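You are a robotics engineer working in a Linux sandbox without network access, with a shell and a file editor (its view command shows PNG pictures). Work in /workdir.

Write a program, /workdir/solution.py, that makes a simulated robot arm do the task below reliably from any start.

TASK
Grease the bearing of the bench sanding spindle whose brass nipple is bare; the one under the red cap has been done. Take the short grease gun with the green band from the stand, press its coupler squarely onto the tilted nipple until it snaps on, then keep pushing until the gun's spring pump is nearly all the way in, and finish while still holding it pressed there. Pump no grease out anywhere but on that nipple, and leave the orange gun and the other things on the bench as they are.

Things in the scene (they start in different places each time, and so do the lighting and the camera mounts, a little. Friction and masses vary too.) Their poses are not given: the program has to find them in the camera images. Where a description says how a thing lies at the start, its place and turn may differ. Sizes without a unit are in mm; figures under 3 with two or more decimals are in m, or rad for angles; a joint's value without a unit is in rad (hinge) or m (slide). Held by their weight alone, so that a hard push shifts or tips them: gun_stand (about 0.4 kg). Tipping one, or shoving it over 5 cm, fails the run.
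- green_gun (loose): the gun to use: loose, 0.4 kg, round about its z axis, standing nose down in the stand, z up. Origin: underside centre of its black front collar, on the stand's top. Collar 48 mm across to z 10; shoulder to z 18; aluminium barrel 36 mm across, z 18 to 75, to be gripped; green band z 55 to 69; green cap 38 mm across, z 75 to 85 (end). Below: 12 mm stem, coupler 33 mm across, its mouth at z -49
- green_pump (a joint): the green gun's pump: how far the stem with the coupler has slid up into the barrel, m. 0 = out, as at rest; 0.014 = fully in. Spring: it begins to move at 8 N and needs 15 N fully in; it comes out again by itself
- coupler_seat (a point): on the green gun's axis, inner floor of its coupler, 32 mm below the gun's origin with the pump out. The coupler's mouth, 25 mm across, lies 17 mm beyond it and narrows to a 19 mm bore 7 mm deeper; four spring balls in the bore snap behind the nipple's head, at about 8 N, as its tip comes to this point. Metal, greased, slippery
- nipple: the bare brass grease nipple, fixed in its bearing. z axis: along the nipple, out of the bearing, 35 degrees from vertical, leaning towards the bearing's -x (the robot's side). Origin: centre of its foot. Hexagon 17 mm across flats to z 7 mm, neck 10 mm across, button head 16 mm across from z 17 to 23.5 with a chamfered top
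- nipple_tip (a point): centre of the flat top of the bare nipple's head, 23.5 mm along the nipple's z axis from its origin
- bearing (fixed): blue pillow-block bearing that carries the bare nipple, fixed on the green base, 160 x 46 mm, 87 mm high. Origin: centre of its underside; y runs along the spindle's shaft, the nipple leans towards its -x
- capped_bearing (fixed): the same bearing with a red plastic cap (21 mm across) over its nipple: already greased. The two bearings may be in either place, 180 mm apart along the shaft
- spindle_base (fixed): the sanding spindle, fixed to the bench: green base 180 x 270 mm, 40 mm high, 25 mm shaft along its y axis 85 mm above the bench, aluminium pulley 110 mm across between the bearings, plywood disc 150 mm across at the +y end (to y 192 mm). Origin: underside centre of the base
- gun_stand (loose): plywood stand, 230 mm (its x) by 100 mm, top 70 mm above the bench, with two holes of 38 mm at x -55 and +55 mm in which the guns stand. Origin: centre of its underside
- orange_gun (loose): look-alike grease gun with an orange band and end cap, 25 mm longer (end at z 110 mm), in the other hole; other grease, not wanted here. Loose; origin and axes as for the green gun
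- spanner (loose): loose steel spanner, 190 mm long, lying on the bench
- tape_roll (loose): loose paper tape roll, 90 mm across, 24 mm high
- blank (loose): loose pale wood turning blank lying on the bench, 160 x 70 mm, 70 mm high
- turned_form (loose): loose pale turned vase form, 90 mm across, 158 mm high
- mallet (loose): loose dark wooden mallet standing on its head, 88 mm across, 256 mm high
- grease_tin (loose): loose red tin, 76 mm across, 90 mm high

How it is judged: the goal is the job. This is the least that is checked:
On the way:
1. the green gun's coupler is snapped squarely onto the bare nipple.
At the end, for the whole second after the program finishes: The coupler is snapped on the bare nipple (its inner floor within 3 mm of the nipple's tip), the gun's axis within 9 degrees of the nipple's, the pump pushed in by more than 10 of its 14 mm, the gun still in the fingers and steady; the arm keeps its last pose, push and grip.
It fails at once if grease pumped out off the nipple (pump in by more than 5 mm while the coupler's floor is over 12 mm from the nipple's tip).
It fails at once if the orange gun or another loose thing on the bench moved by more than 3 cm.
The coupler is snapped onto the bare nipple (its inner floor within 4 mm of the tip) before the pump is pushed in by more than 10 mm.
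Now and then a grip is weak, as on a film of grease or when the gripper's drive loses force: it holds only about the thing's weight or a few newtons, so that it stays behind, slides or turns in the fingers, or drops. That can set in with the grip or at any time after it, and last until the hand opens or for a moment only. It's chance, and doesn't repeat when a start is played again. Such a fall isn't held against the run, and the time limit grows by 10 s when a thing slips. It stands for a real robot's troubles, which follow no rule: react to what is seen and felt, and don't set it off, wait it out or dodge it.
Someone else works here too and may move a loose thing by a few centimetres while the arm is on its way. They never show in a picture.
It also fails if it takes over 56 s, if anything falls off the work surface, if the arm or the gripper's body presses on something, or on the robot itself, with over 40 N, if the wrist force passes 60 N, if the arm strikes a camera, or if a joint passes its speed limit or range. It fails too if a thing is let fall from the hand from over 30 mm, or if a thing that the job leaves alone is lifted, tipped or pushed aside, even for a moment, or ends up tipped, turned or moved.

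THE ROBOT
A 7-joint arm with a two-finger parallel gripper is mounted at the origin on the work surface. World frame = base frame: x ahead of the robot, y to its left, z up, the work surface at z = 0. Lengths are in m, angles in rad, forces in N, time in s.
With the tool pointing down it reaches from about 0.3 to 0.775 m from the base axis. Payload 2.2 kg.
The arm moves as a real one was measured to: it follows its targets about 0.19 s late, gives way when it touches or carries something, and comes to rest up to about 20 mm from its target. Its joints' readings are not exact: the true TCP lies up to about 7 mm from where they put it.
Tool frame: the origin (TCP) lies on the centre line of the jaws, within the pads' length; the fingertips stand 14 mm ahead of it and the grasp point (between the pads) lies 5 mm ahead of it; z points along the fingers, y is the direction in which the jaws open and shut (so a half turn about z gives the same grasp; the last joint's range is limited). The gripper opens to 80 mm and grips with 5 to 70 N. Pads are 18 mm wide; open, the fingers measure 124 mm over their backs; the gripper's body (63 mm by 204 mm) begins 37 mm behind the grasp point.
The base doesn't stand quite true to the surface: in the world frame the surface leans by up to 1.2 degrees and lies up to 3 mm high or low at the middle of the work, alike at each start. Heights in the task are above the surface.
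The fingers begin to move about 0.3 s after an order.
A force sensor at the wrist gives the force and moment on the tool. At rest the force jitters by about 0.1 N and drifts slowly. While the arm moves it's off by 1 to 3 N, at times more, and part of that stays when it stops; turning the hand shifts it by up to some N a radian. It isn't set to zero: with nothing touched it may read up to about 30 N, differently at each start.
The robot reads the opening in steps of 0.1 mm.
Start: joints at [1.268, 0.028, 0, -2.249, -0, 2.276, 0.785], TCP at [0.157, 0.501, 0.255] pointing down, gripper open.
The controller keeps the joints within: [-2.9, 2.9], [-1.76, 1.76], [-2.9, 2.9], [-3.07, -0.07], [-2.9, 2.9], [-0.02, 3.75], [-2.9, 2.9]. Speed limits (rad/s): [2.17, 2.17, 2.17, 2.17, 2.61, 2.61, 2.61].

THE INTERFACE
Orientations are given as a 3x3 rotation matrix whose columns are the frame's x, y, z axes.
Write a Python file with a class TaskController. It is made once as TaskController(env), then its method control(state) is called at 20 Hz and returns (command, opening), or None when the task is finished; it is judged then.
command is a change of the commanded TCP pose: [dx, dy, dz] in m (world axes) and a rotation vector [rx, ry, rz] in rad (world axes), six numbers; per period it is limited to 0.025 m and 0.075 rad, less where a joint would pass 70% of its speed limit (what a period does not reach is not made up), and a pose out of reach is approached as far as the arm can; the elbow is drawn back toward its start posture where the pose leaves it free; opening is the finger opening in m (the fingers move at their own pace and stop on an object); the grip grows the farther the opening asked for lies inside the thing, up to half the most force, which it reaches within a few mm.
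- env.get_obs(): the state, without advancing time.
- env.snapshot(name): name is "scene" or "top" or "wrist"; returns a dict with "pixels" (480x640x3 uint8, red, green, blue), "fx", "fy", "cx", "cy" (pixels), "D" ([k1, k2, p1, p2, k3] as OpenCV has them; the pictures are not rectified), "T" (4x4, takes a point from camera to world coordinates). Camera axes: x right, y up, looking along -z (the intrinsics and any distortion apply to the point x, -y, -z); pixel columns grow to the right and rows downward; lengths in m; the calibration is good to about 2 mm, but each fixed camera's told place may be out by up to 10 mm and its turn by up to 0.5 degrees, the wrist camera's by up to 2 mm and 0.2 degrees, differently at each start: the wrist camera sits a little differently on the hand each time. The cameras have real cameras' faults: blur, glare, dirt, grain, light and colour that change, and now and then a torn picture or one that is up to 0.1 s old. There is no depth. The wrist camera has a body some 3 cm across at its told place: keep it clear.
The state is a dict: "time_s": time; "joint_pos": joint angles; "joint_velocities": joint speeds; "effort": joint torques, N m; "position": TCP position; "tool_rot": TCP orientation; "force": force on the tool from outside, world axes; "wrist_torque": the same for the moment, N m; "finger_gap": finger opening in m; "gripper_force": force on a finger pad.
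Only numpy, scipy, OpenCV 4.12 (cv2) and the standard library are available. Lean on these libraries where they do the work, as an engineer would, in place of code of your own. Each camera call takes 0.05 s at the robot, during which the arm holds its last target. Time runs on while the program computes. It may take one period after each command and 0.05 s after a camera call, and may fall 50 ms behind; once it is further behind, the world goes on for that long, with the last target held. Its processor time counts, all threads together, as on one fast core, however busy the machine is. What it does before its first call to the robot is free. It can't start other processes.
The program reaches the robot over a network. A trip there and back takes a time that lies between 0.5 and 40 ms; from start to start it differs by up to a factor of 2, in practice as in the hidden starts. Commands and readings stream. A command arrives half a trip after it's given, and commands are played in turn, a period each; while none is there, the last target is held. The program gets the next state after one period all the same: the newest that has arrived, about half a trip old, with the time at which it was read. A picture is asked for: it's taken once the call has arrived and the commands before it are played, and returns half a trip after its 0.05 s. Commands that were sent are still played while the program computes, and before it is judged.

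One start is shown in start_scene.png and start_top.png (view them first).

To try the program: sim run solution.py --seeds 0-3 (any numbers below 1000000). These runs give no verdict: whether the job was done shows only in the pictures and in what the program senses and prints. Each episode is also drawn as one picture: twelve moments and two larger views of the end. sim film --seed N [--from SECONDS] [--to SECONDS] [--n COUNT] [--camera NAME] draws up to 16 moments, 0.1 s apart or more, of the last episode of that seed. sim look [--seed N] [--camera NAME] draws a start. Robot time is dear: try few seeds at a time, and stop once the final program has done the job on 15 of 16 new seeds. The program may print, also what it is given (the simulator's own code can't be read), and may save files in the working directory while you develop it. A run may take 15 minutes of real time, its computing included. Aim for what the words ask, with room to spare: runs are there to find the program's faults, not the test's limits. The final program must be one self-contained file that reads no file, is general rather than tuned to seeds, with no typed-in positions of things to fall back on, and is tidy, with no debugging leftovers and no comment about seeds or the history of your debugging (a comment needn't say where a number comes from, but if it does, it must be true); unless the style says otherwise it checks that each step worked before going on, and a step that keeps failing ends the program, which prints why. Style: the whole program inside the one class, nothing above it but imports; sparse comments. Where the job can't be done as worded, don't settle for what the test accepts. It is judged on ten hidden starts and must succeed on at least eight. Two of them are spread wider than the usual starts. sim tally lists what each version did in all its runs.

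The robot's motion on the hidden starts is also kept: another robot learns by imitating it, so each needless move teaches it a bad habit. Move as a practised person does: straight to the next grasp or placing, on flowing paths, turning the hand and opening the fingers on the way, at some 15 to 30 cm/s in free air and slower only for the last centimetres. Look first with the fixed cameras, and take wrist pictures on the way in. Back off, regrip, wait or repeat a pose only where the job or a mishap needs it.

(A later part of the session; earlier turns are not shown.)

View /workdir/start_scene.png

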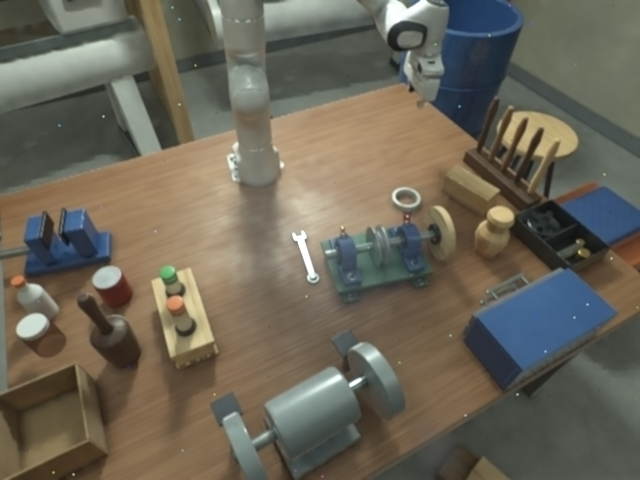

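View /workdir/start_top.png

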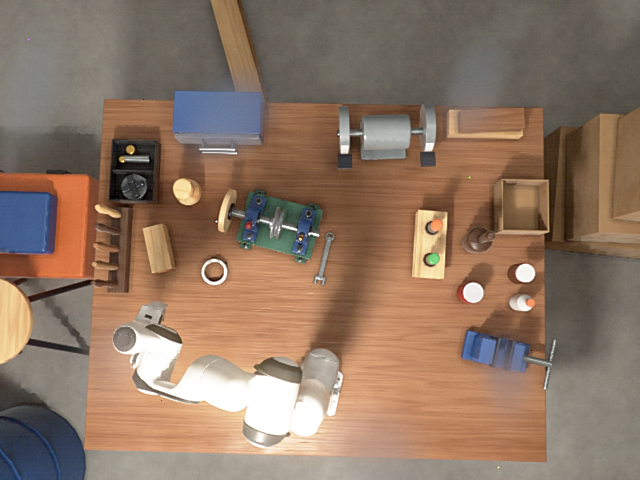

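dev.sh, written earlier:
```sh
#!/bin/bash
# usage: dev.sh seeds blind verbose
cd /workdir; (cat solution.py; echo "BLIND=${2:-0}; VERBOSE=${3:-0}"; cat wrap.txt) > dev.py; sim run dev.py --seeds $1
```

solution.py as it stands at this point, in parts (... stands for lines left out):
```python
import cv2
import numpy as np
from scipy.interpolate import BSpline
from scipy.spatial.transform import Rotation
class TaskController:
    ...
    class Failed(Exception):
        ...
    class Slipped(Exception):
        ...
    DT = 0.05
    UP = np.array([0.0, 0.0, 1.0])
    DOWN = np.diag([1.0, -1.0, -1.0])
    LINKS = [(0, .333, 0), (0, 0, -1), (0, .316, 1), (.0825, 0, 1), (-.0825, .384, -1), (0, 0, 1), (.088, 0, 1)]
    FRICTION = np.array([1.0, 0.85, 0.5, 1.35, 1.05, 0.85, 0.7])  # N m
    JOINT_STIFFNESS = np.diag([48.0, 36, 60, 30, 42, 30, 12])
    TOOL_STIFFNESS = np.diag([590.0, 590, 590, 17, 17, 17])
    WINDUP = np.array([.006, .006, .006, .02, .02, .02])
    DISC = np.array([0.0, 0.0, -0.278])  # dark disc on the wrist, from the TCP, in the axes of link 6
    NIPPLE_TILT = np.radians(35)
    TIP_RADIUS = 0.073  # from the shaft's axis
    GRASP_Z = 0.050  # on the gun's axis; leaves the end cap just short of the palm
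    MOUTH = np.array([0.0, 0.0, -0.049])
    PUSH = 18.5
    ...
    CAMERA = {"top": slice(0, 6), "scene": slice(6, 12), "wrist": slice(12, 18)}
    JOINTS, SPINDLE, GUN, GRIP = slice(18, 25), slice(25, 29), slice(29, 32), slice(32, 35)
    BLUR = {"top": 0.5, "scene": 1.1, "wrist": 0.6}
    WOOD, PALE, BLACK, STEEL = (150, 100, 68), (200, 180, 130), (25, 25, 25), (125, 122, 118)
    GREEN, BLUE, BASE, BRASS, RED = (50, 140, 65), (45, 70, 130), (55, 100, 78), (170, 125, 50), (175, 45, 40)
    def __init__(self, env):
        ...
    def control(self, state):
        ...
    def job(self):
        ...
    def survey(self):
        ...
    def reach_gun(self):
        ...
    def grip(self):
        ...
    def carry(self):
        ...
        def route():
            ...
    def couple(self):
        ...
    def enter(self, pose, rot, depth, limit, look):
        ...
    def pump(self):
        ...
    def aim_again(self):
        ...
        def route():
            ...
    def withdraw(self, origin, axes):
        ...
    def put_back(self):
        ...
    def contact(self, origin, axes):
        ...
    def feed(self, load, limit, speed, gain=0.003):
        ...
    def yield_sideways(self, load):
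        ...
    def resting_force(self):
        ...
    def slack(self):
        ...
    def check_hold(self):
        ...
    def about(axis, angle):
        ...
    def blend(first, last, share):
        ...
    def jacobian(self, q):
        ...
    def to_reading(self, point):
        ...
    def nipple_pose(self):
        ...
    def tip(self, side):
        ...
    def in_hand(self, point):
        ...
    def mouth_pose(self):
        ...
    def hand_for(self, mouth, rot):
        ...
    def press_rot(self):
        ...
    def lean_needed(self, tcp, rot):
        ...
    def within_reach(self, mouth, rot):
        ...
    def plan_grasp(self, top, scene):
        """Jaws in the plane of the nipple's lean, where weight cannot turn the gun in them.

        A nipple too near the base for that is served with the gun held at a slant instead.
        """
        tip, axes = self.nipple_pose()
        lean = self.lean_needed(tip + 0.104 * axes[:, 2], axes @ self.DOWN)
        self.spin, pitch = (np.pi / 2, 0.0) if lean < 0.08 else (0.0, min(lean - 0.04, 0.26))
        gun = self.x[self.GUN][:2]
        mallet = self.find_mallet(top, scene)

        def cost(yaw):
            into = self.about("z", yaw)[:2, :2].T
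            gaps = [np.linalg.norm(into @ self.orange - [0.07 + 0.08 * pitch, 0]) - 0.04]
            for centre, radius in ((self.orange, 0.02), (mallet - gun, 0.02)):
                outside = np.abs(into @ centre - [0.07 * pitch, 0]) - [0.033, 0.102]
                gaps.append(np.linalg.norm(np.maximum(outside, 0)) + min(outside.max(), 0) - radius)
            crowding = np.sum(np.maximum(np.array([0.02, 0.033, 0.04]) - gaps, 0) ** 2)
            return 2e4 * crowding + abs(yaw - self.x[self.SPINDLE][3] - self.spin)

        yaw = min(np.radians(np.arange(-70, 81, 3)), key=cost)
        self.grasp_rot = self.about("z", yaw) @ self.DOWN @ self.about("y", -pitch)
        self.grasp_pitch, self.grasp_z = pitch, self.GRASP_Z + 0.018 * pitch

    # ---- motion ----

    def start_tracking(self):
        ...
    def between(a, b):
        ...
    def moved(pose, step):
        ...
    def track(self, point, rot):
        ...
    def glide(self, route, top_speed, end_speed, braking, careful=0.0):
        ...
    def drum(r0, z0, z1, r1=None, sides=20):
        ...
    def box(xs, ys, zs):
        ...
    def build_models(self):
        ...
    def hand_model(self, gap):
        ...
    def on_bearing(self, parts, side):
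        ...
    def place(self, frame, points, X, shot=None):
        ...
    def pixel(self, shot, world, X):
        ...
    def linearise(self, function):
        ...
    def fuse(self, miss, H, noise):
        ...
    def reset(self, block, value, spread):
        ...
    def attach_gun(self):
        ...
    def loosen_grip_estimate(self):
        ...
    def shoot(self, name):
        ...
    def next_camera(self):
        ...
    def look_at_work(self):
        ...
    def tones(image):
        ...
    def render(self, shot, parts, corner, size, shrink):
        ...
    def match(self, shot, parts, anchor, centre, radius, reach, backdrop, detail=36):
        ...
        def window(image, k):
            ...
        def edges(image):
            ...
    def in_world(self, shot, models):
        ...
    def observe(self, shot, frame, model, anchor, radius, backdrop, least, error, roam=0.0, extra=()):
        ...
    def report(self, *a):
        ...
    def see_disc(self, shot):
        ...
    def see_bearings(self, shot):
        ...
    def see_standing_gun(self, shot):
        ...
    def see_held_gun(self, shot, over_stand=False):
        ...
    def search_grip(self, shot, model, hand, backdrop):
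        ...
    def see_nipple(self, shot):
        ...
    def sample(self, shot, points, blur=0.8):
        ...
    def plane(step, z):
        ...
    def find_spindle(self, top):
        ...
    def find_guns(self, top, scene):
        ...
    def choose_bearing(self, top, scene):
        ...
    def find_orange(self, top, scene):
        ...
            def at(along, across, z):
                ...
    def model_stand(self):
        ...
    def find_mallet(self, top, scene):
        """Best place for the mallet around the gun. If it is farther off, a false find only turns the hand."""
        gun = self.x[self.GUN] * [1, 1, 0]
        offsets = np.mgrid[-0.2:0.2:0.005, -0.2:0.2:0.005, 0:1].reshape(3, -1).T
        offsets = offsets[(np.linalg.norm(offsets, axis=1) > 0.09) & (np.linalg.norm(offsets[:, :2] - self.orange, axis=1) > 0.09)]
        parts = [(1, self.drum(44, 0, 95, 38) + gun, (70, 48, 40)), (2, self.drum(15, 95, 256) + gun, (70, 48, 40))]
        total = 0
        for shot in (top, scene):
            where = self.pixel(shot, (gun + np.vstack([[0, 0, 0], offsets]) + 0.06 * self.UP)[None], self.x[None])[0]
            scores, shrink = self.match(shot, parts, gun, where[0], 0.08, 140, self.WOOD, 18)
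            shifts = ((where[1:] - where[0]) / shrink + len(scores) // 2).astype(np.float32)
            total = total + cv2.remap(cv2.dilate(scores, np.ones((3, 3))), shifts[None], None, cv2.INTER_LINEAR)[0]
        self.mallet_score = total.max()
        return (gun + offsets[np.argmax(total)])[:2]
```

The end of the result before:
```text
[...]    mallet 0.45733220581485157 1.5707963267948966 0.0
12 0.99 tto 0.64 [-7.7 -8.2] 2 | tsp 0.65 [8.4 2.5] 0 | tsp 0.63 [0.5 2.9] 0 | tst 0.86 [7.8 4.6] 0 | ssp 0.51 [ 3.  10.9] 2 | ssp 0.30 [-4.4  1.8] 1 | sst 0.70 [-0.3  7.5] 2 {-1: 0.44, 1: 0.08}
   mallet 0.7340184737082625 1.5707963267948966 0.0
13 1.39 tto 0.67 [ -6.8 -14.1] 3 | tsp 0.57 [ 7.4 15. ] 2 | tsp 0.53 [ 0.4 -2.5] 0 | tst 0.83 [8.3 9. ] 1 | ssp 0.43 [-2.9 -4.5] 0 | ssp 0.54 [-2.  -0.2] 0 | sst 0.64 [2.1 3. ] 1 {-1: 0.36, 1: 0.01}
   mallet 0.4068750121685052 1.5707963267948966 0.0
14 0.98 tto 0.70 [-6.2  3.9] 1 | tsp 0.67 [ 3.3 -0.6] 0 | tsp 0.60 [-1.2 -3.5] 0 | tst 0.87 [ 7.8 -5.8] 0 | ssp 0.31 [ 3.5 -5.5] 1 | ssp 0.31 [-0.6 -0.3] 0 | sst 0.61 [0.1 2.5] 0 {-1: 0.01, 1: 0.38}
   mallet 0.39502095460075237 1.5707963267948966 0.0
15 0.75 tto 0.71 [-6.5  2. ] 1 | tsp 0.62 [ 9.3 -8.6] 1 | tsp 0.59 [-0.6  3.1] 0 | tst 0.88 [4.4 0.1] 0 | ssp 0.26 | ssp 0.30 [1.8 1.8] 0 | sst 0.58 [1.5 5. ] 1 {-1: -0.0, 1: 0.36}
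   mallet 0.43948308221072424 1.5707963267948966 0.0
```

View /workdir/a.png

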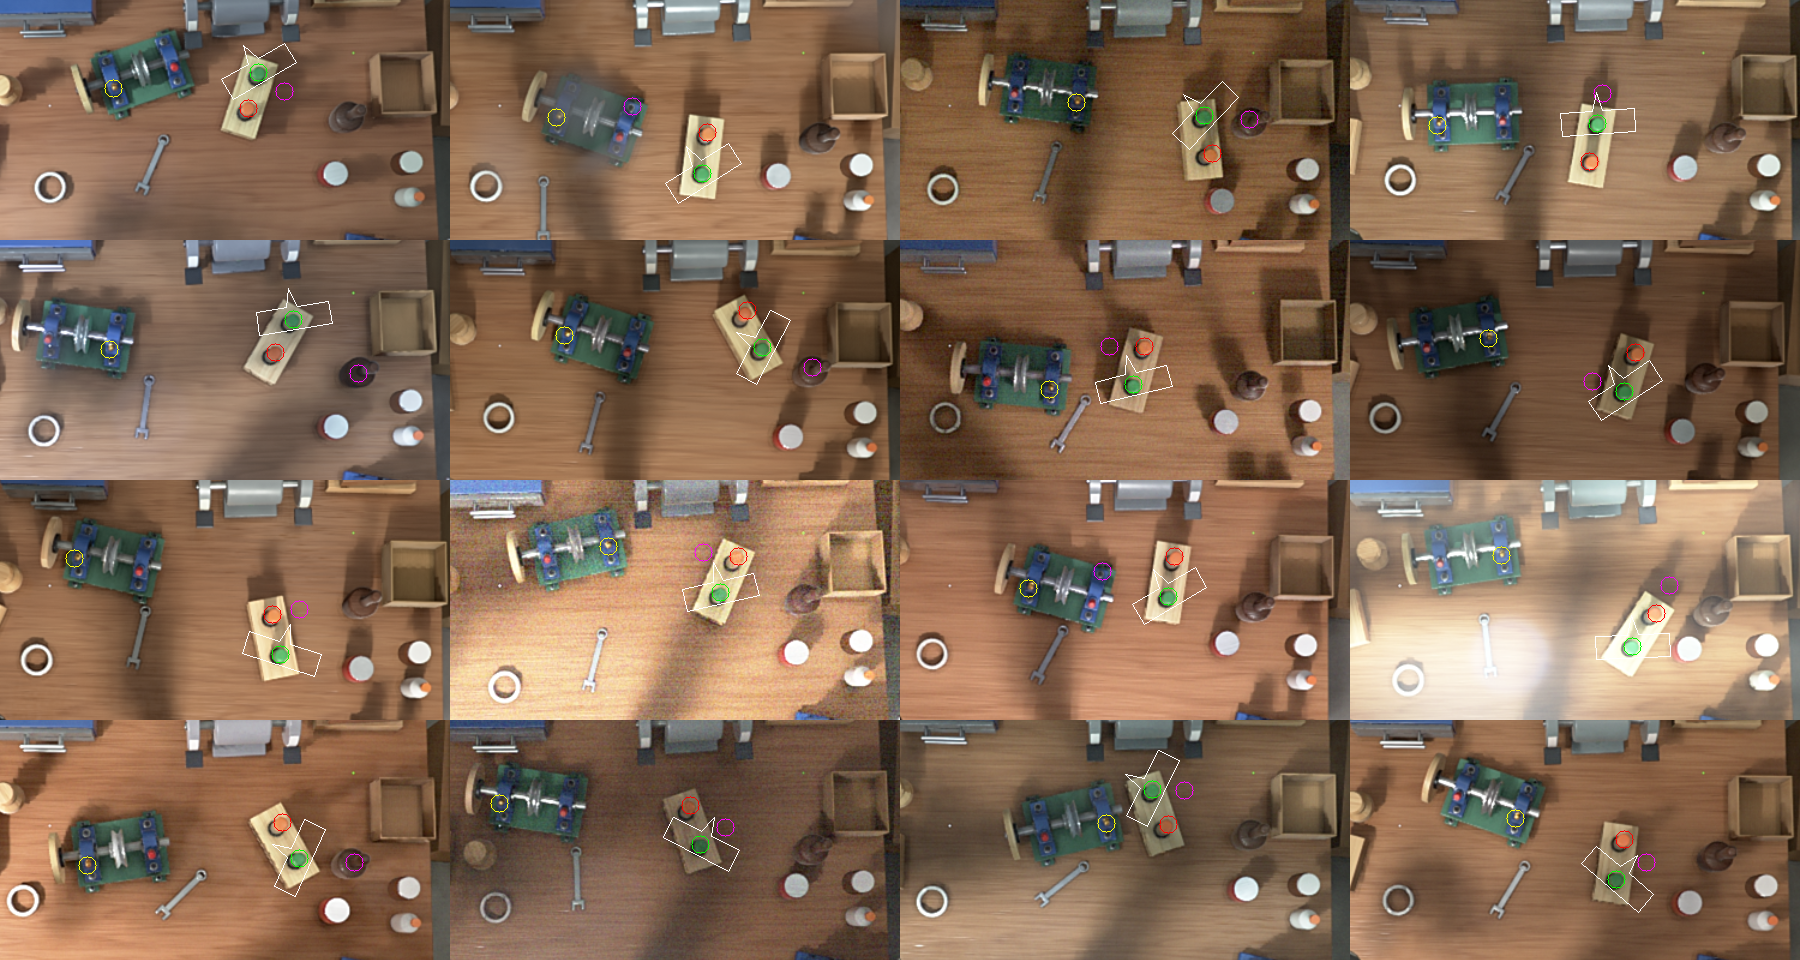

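```bash
cd /workdir; python3 - <<'E'
s=open('solution.py').read()
s=s.replace('''        self.mallet_score = total.max()
        return (gun + offsets[np.argmax(total)])[:2]
''','''        return [offsets[np.argmax(total), :2]] if total.max() > 0.52 else []
''').replace('"""Best place for the mallet around the gun. If it is farther off, a false find only turns the hand."""','"""The way from the gun to the tall mallet, if that seems to stand near. A false find only turns the hand."""')
s=s.replace("        gun = self.x[self.GUN][:2]\n        mallet = self.find_mallet(top, scene)\n","        posts = [(self.orange, 0.053)] + [(mallet, 0.06) for mallet in self.find_mallet(top, scene)]\n")
a=s.index("            gaps = [np.linalg.norm(into");b=s.index("        yaw = min(np.radians")
s=s[:a]+'''            short = [0.06 - np.linalg.norm(into @ self.orange - [0.07 + 0.08 * pitch, 0])]
            for centre, room in posts:
                outside = np.abs(into @ centre - [0.07 * pitch, 0]) - [0.033, 0.102]
                short.append(room - np.linalg.norm(np.maximum(outside, 0)) - min(outside.max(), 0))
            return 2e4 * np.sum(np.maximum(short, 0) ** 2) + abs(yaw - self.x[self.SPINDLE][3] - self.spin)

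'''+s[b:]
open('solution.py','w').write(s)
E
mkdir -p d/old; mv d/run_* d/old; ./dev.sh 0-3 0 1
```

```text
seed 0: ran (19.55 s, 2.63 s of it while the program computed)
  peaks (forces smoothed over 0.04 s; joint_speed as a share of its limit): {'wrist_N': 17.77, 'joint_speed': 0.31}
  printed:
    numpy/_core/fromnumeric.py:3860: RuntimeWarning: Mean of empty slice.
      return _methods._mean(a, axis=axis, dtype=dtype,
    numpy/_core/_methods.py:144: RuntimeWarning: invalid value encountered in scalar divide
      ret = ret.dtype.type(ret / rcount)
    08c3e wrist mean 156 mouth [  0.4   3.8 -42.1] grip [-0.2 55.   0.8] spin 1.6 q4min -2.970 cpu max 0.62
    0.0 tto 0.77 (-3.7,-11.3) 2 | 0.0 tsp 0.60 (5.9,11.5) 1 | 0.0 tsp 0.51 (-0.6,2.5) 0 | 0.0 tst 0.88 (6.8,6.2) 0 | 0.0 ssp 0.68 (2.0,-8.5) 1 | 0.0 ssp 0.67 (0.9,-2.5) 1 | 0.0 sst 0.41 (-2.5,1.5) 1 | 3.0 tto 0.73 (-10.3,3.7) 2 | 3.6 sst 0.41 (-0.4,0.2) 0 | 3.8 wst 0.57 (6.4,1.9) 1 | 4.0 tto 0.73 (1.8,-1.0) 0 | 4.1 wst 0.55 (2.1,3.0) 1 | 4.3 sst 0.43 (-0.2,0.1) 0 | 4.5 wst 0.66 (1.6,1.7) 0 | 4.6 tto 0.74 (3.5,-0.1) 2 | 4.7 wst 0.64 (0.1,0.1) 0 | 7.0 whe 0.42 (-0.5,-1.4) 1 | 7.0 whe 0.41 (0.2,-0.7) 0 | 7.2 she 0.73 (-0.3,-0.3) 0 | 7.8 whe 0.50 (-0.1,0.6) 0 | 7.8 whe 0.62 (0.2,0.1) 0 | 8.8 she 0.44 (-9.9,1.8) 1 | 9.1 whe 0.41 (0.5,2.1) 4 | 9.1 whe 0.73 (0.8,1.5) 3 | 9.1 wsp 0.00 | 9.3 the 0.00 | 9.3 tto 0.63 (1.0,0.7) 0 | 9.5 whe 0.28 | 9.5 whe 0.73 (-0.4,-0.6) 1 (50.6,-0.1) 62 | 9.5 wsp 0.79 (3.7,1.0) 1 | 9.5 wsp 0.00 | 9.7 she 0.54 (1.1,-0.3) 0 | 9.8 whe 0.35 | 9.8 whe 0.81 (-0.1,-0.0) 0 (49.9,-0.2) 64 | 9.8 wsp 0.78 (1.3,1.9) 2 | 9.8 wsp 0.00 | 10.2 the 0.00 | 10.2 tto 0.60 (2.2,1.7) 1 | 10.3 whe 0.30 | 10.3 whe 0.74 (-0.0,-0.4) 0 (50.4,-0.2) 60 | 10.3 wsp 0.72 (0.6,-0.2) 0 | 10.3 wsp 0.10 | 10.6 she 0.52 (-1.0,-0.1) 0 | 10.7 whe 0.25 | 10.7 whe 0.74 (-0.0,0.2) 0 (50.0,0.0) 59 | 10.7 wsp 0.55 (0.1,-0.8) 0 | 10.7 wsp 0.12 | 11.0 the 0.00 | 11.0 tto 0.60 (0.5,0.9) 0 | 11.7 whe 0.29 | 11.7 whe 0.71 (-0.1,-0.4) 0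 (50.0,0.0) 61 | 11.7 wsp 0.00 | 12.3 she 0.58 (1.3,-0.6) 0 | 12.8 whe 0.29 | 12.8 whe 0.70 (-0.2,-0.3) 0 (50.0,0.0) 59 | 12.8 wsp 0.00 | 13.2 whe 0.28 | 13.2 whe 0.70 (-0.1,-0.2) 0 (50.0,0.0) 58 | 14.0 whe 0.25 | 14.0 whe 0.76 (-0.1,0.1) 0 (50.0,0.0) 57 | 14.8 whe 0.18 | 14.8 whe 0.49 (-0.1,-0.6) 0 (59.0,0.0) 49 | 14.8 whe 0.22 | 14.8 whe 0.62 (0.1,4.2) 2 | 15.6 whe 0.20 | 15.6 whe 0.37 (59.0,0.0) 36 | 15.6 whe 0.27 | 15.6 whe 0.70 (0.1,3.2) 1 | 15.8 whe 0.16 | 15.8 whe 0.43 (0.1,0.5) 0 (59.0,0.0) 41 | 15.8 whe 0.25 | 15.8 whe 0.69 (0.1,3.2) 1 | 16.6 whe 0.17 | 16.6 whe 0.48 (0.1,0.3) 0 (59.0,0.0) 47 | 16.6 whe 0.24 | 16.6 whe 0.68 (0.1,3.2) 1 | 17.2 whe 0.16 | 17.2 whe 0.56 (0.0,0.1) 0 (59.0,0.0) 49 | 17.2 whe 0.23 | 17.2 whe 0.68 (0.0,3.1) 1 | 17.6 whe 0.18 | 17.6 whe 0.58 (0.0,0.0) 0 (59.0,0.0) 51 | 17.6 whe 0.21 | 17.6 whe 0.69 (0.0,2.9) 1
seed 1: ran (16.38 s, 0.32 s of it while the program computed)
  peaks (forces smoothed over 0.04 s; joint_speed as a share of its limit): {'wrist_N': 22.72, 'joint_speed': 0.51}
  printed:
    numpy/_core/fromnumeric.py:3860: RuntimeWarning: Mean of empty slice.
      return _methods._mean(a, axis=axis, dtype=dtype,
    numpy/_core/_methods.py:144: RuntimeWarning: invalid value encountered in scalar divide
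      ret = ret.dtype.type(ret / rcount)
    f81f7 wrist mean 1 mouth [  0.2  -1.3 -34.6] grip [ 0.  47.5 -0.3] spin 1.6 q4min -2.680 cpu max 0.22
    0.0 tto 0.60 (-17.5,7.4) 4 | 0.0 tsp 0.58 (18.7,-11.6) 3 | 0.0 tsp 0.58 (1.9,4.0) 0 | 0.0 tst 0.88 (14.0,-7.8) 1 | 0.0 ssp 0.29 | 0.0 ssp 0.39 (-0.0,10.4) 2 | 0.0 sst 0.69 (-0.5,8.6) 3 | 2.9 tto 0.79 (-3.8,3.8) 0 | 3.6 tto 0.79 (-3.7,2.2) 0 | 3.8 sst 0.70 (0.1,0.9) 0 | 4.0 tto 0.76 (-4.6,2.4) 0 | 4.1 sst 0.70 (0.0,0.5) 0 | 4.2 tto 0.77 (-4.2,2.2) 1 | 4.4 sst 0.70 (-0.1,0.6) 0 | 4.5 tto 0.77 (-2.7,1.4) 1 | 4.6 sst 0.68 (-0.3,0.0) 0 | 7.0 she 0.75 (2.5,-2.5) 1 | 7.2 she 0.62 (2.7,-1.5) 3 | 7.8 she 0.65 (1.3,0.9) 0 | 8.7 the 0.00 | 8.7 tto 0.74 (0.4,0.1) 0 | 8.9 she 0.61 (-1.7,1.6) 0 | 9.2 the 0.00 | 9.2 tto 0.69 (-0.3,1.2) 0 | 9.3 she 0.55 (-8.1,5.4) 2 | 9.4 the 0.00 | 9.4 tto 0.61 (6.8,-3.0) 3 | 9.5 she 0.58 (-6.7,4.1) 2 | 9.6 the 0.00 | 9.6 tto 0.62 (-0.0,1.6) 1 | 9.8 she 0.55 (-2.6,0.5) 1 | 9.9 the 0.00 | 9.9 tto 0.63 (-0.4,1.5) 1 | 10.1 she 0.60 (-0.1,0.6) 0 | 10.3 the 0.00 | 10.3 tto 0.61 (1.2,2.3) 1 | 11.0 she 0.64 (-0.3,-0.4) 0 | 11.5 the 0.00 | 11.5 tto 0.62 (-0.8,1.4) 1 | 11.9 she 0.64 (-0.4,0.4) 0 | 12.1 she 0.65 (-0.2,0.2) 0 | 12.8 she 0.65 (-0.5,0.2) 0 | 13.5 she 0.64 (-0.3,-0.1) 0 | 14.1 she 0.52 (-0.1,0.2) 0 | 14.4 she 0.58 (-0.3,0.2) 0 | 14.9 she 0.51 (-0.1,0.1) 0
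seed 2: ran (17.92 s, 0.89 s of it while the program computed)
  peaks (forces smoothed over 0.04 s; joint_speed as a share of its limit): {'wrist_N': 24.74, 'joint_speed': 0.55}
  printed:
    numpy/_core/fromnumeric.py:3860: RuntimeWarning: Mean of empty slice.
      return _methods._mean(a, axis=axis, dtype=dtype,
    numpy/_core/_methods.py:144: RuntimeWarning: invalid value encountered in scalar divide
      ret = ret.dtype.type(ret / rcount)
    f378f wrist mean 104 mouth [  2.4  -0.2 -38.6] grip [-0.4 47.2 -0.6] spin 1.6 q4min -2.899 cpu max 0.54
    0.0 tto 0.70 (-3.3,-14.3) 3 | 0.0 tsp 0.60 (4.1,7.9) 0 | 0.0 tsp 0.57 (-1.0,5.3) 1 | 0.0 tst 0.82 (5.7,9.1) 0 | 0.0 ssp 0.55 (7.5,-6.7) 2 | 0.0 ssp 0.56 (-4.1,-1.3) 1 | 0.0 sst 0.56 (6.2,4.4) 3 | 3.3 tto 0.64 (-0.8,-0.9) 0 | 3.9 sst 0.56 (1.0,0.9) 0 | 4.1 wst 0.66 (3.0,9.7) 4 | 4.3 tto 0.72 (0.0,0.5) 0 | 4.4 wst 0.66 (3.9,4.6) 1 | 4.6 sst 0.57 (0.8,0.7) 0 | 4.7 wst 0.56 (3.5,3.2) 2 | 4.9 tto 0.69 (2.7,0.6) 1 | 5.0 wst 0.59 (0.3,0.1) 0 | 7.3 whe 0.62 (0.2,-0.1) 0 | 7.3 whe 0.69 (-0.2,-0.7) 0 | 7.4 she 0.71 (-0.3,-0.5) 0 | 8.1 whe 0.57 (0.1,0.2) 0 | 8.1 whe 0.75 (-0.0,-0.5) 0 | 8.9 she 0.66 (-2.3,0.1) 0 | 9.1 whe 0.69 (1.0,2.3) 6 | 9.1 whe 0.89 (0.8,0.8) 2 | 9.3 the 0.00 | 9.3 tto 0.58 (1.0,1.7) 1 | 9.4 whe 0.70 (0.1,0.8) 1 | 9.4 whe 0.84 (0.0,0.1) 0 | 9.4 wsp 0.77 (3.2,-0.1) 1 | 9.6 she 0.43 (-2.1,0.8) 0 | 9.7 whe 0.72 (-0.2,0.3) 0 | 9.7 whe 0.85 (-0.2,-0.1) 0 | 9.7 wsp 0.71 (0.5,-1.4) 0 | 9.8 the 0.00 | 9.8 tto 0.48 | 9.9 whe 0.71 (-0.2,-0.8) 1 | 9.9 whe 0.86 (-0.3,-0.9) 1 | 9.9 wsp 0.74 (0.3,-2.2) 1 | 10.1 she 0.53 (-3.6,-0.6) 2 | 10.3 whe 0.55 (-0.2,-0.9) 1 | 10.3 whe 0.86 (-0.3,-0.5) 0 | 10.3 wsp 0.53 (0.5,-1.9) 1 | 10.5 the 0.00 | 10.5 tto 0.51 | 11.2 whe 0.55 (-0.1,-0.6) 0 | 11.2 whe 0.85 (-0.4,-0.3) 0 | 11.2 wsp 0.00 | 11.6 she 0.67 (-0.9,-0.1) 0 | 12.1 whe 0.50 (-0.1,-0.5) 0 | 12.1 whe 0.81 (-0.3,-0.2) 0 | 12.1 wsp 0.00 | 12.3 whe 0.49 (-0.1,-0.3) 0 | 12.3 whe 0.83 (-0.3,-0.1) 0 | 13.0 whe 0.43 (-0.1,-0.1)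 0 | 13.0 whe 0.79 (-0.2,-0.2) 0 | 13.6 whe 0.41 (-0.3,-0.3) 0 | 13.6 whe 0.85 (-0.3,0.0) 0 | 14.3 whe 0.34 | 14.3 whe 0.82 (-0.2,0.0) 0 (50.0,0.0) 60 | 15.1 whe 0.33 | 15.1 whe 0.83 (-0.2,0.1) 0 (50.0,0.0) 64 | 15.7 whe 0.30 | 15.7 whe 0.82 (-0.2,0.0) 0 (50.0,0.0) 59 | 16.1 whe 0.30 | 16.1 whe 0.82 (-0.2,0.0) 0 (50.0,0.0) 59
seed 3: stopped at 55.18 s: the program stopped with an error, or used up its computing time (55.18 s, 9.27 s of it while the program computed)
  peaks (forces smoothed over 0.04 s; joint_speed as a share of its limit): {'wrist_N': 35.53, 'joint_speed': 0.37}
  printed:
    numpy/_core/fromnumeric.py:3860: RuntimeWarning: Mean of empty slice.
      return _methods._mean(a, axis=axis, dtype=dtype,
    numpy/_core/_methods.py:144: RuntimeWarning: invalid value encountered in scalar divide
      ret = ret.dtype.type(ret / rcount)
    Traceback (most recent call last):
      File "/workdir/dev.py", line 911, in control
        pickle.dump(dict(log=s.log,shots=s.shots,side=s.side,orange=s.orange,spin=s.spin,grasp_z=s.grasp_z,grasp_pitch=s.grasp_pitch,out=s.out),open(f'/workdir/d/run_{tag}.pkl','wb'))
        ~~~~~~~~~~~^^^^^^^^^^^^^^^^^^^^^^^^^^^^^^^^^^^^^^^^^^^^^^^^^^^^^^^^^^^^^^^^^^^^^^^^^^^^^^^^^^^^^^^^^^^^^^^^^^^^^^^^^^^^^^^^^^^^^^^^^^^^^^^^^^^^^^^^^^^^^^^^^^^^^^^^^^^^^^^^^^^^
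    OSError: [Errno 27] File too large
    At 27.2 s: the coupler is not on the nipple; aiming again
    At 47.0 s: the coupler is not on the nipple; aiming again
seed 0 drawn, picture: /workdir/pics/film_29_0.png
seed 1 drawn, picture: /workdir/pics/film_29_1.png
seed 2 drawn, picture: /workdir/pics/film_29_2.png
seed 3 drawn, picture: /workdir/pics/film_29_3.png
4 run
```

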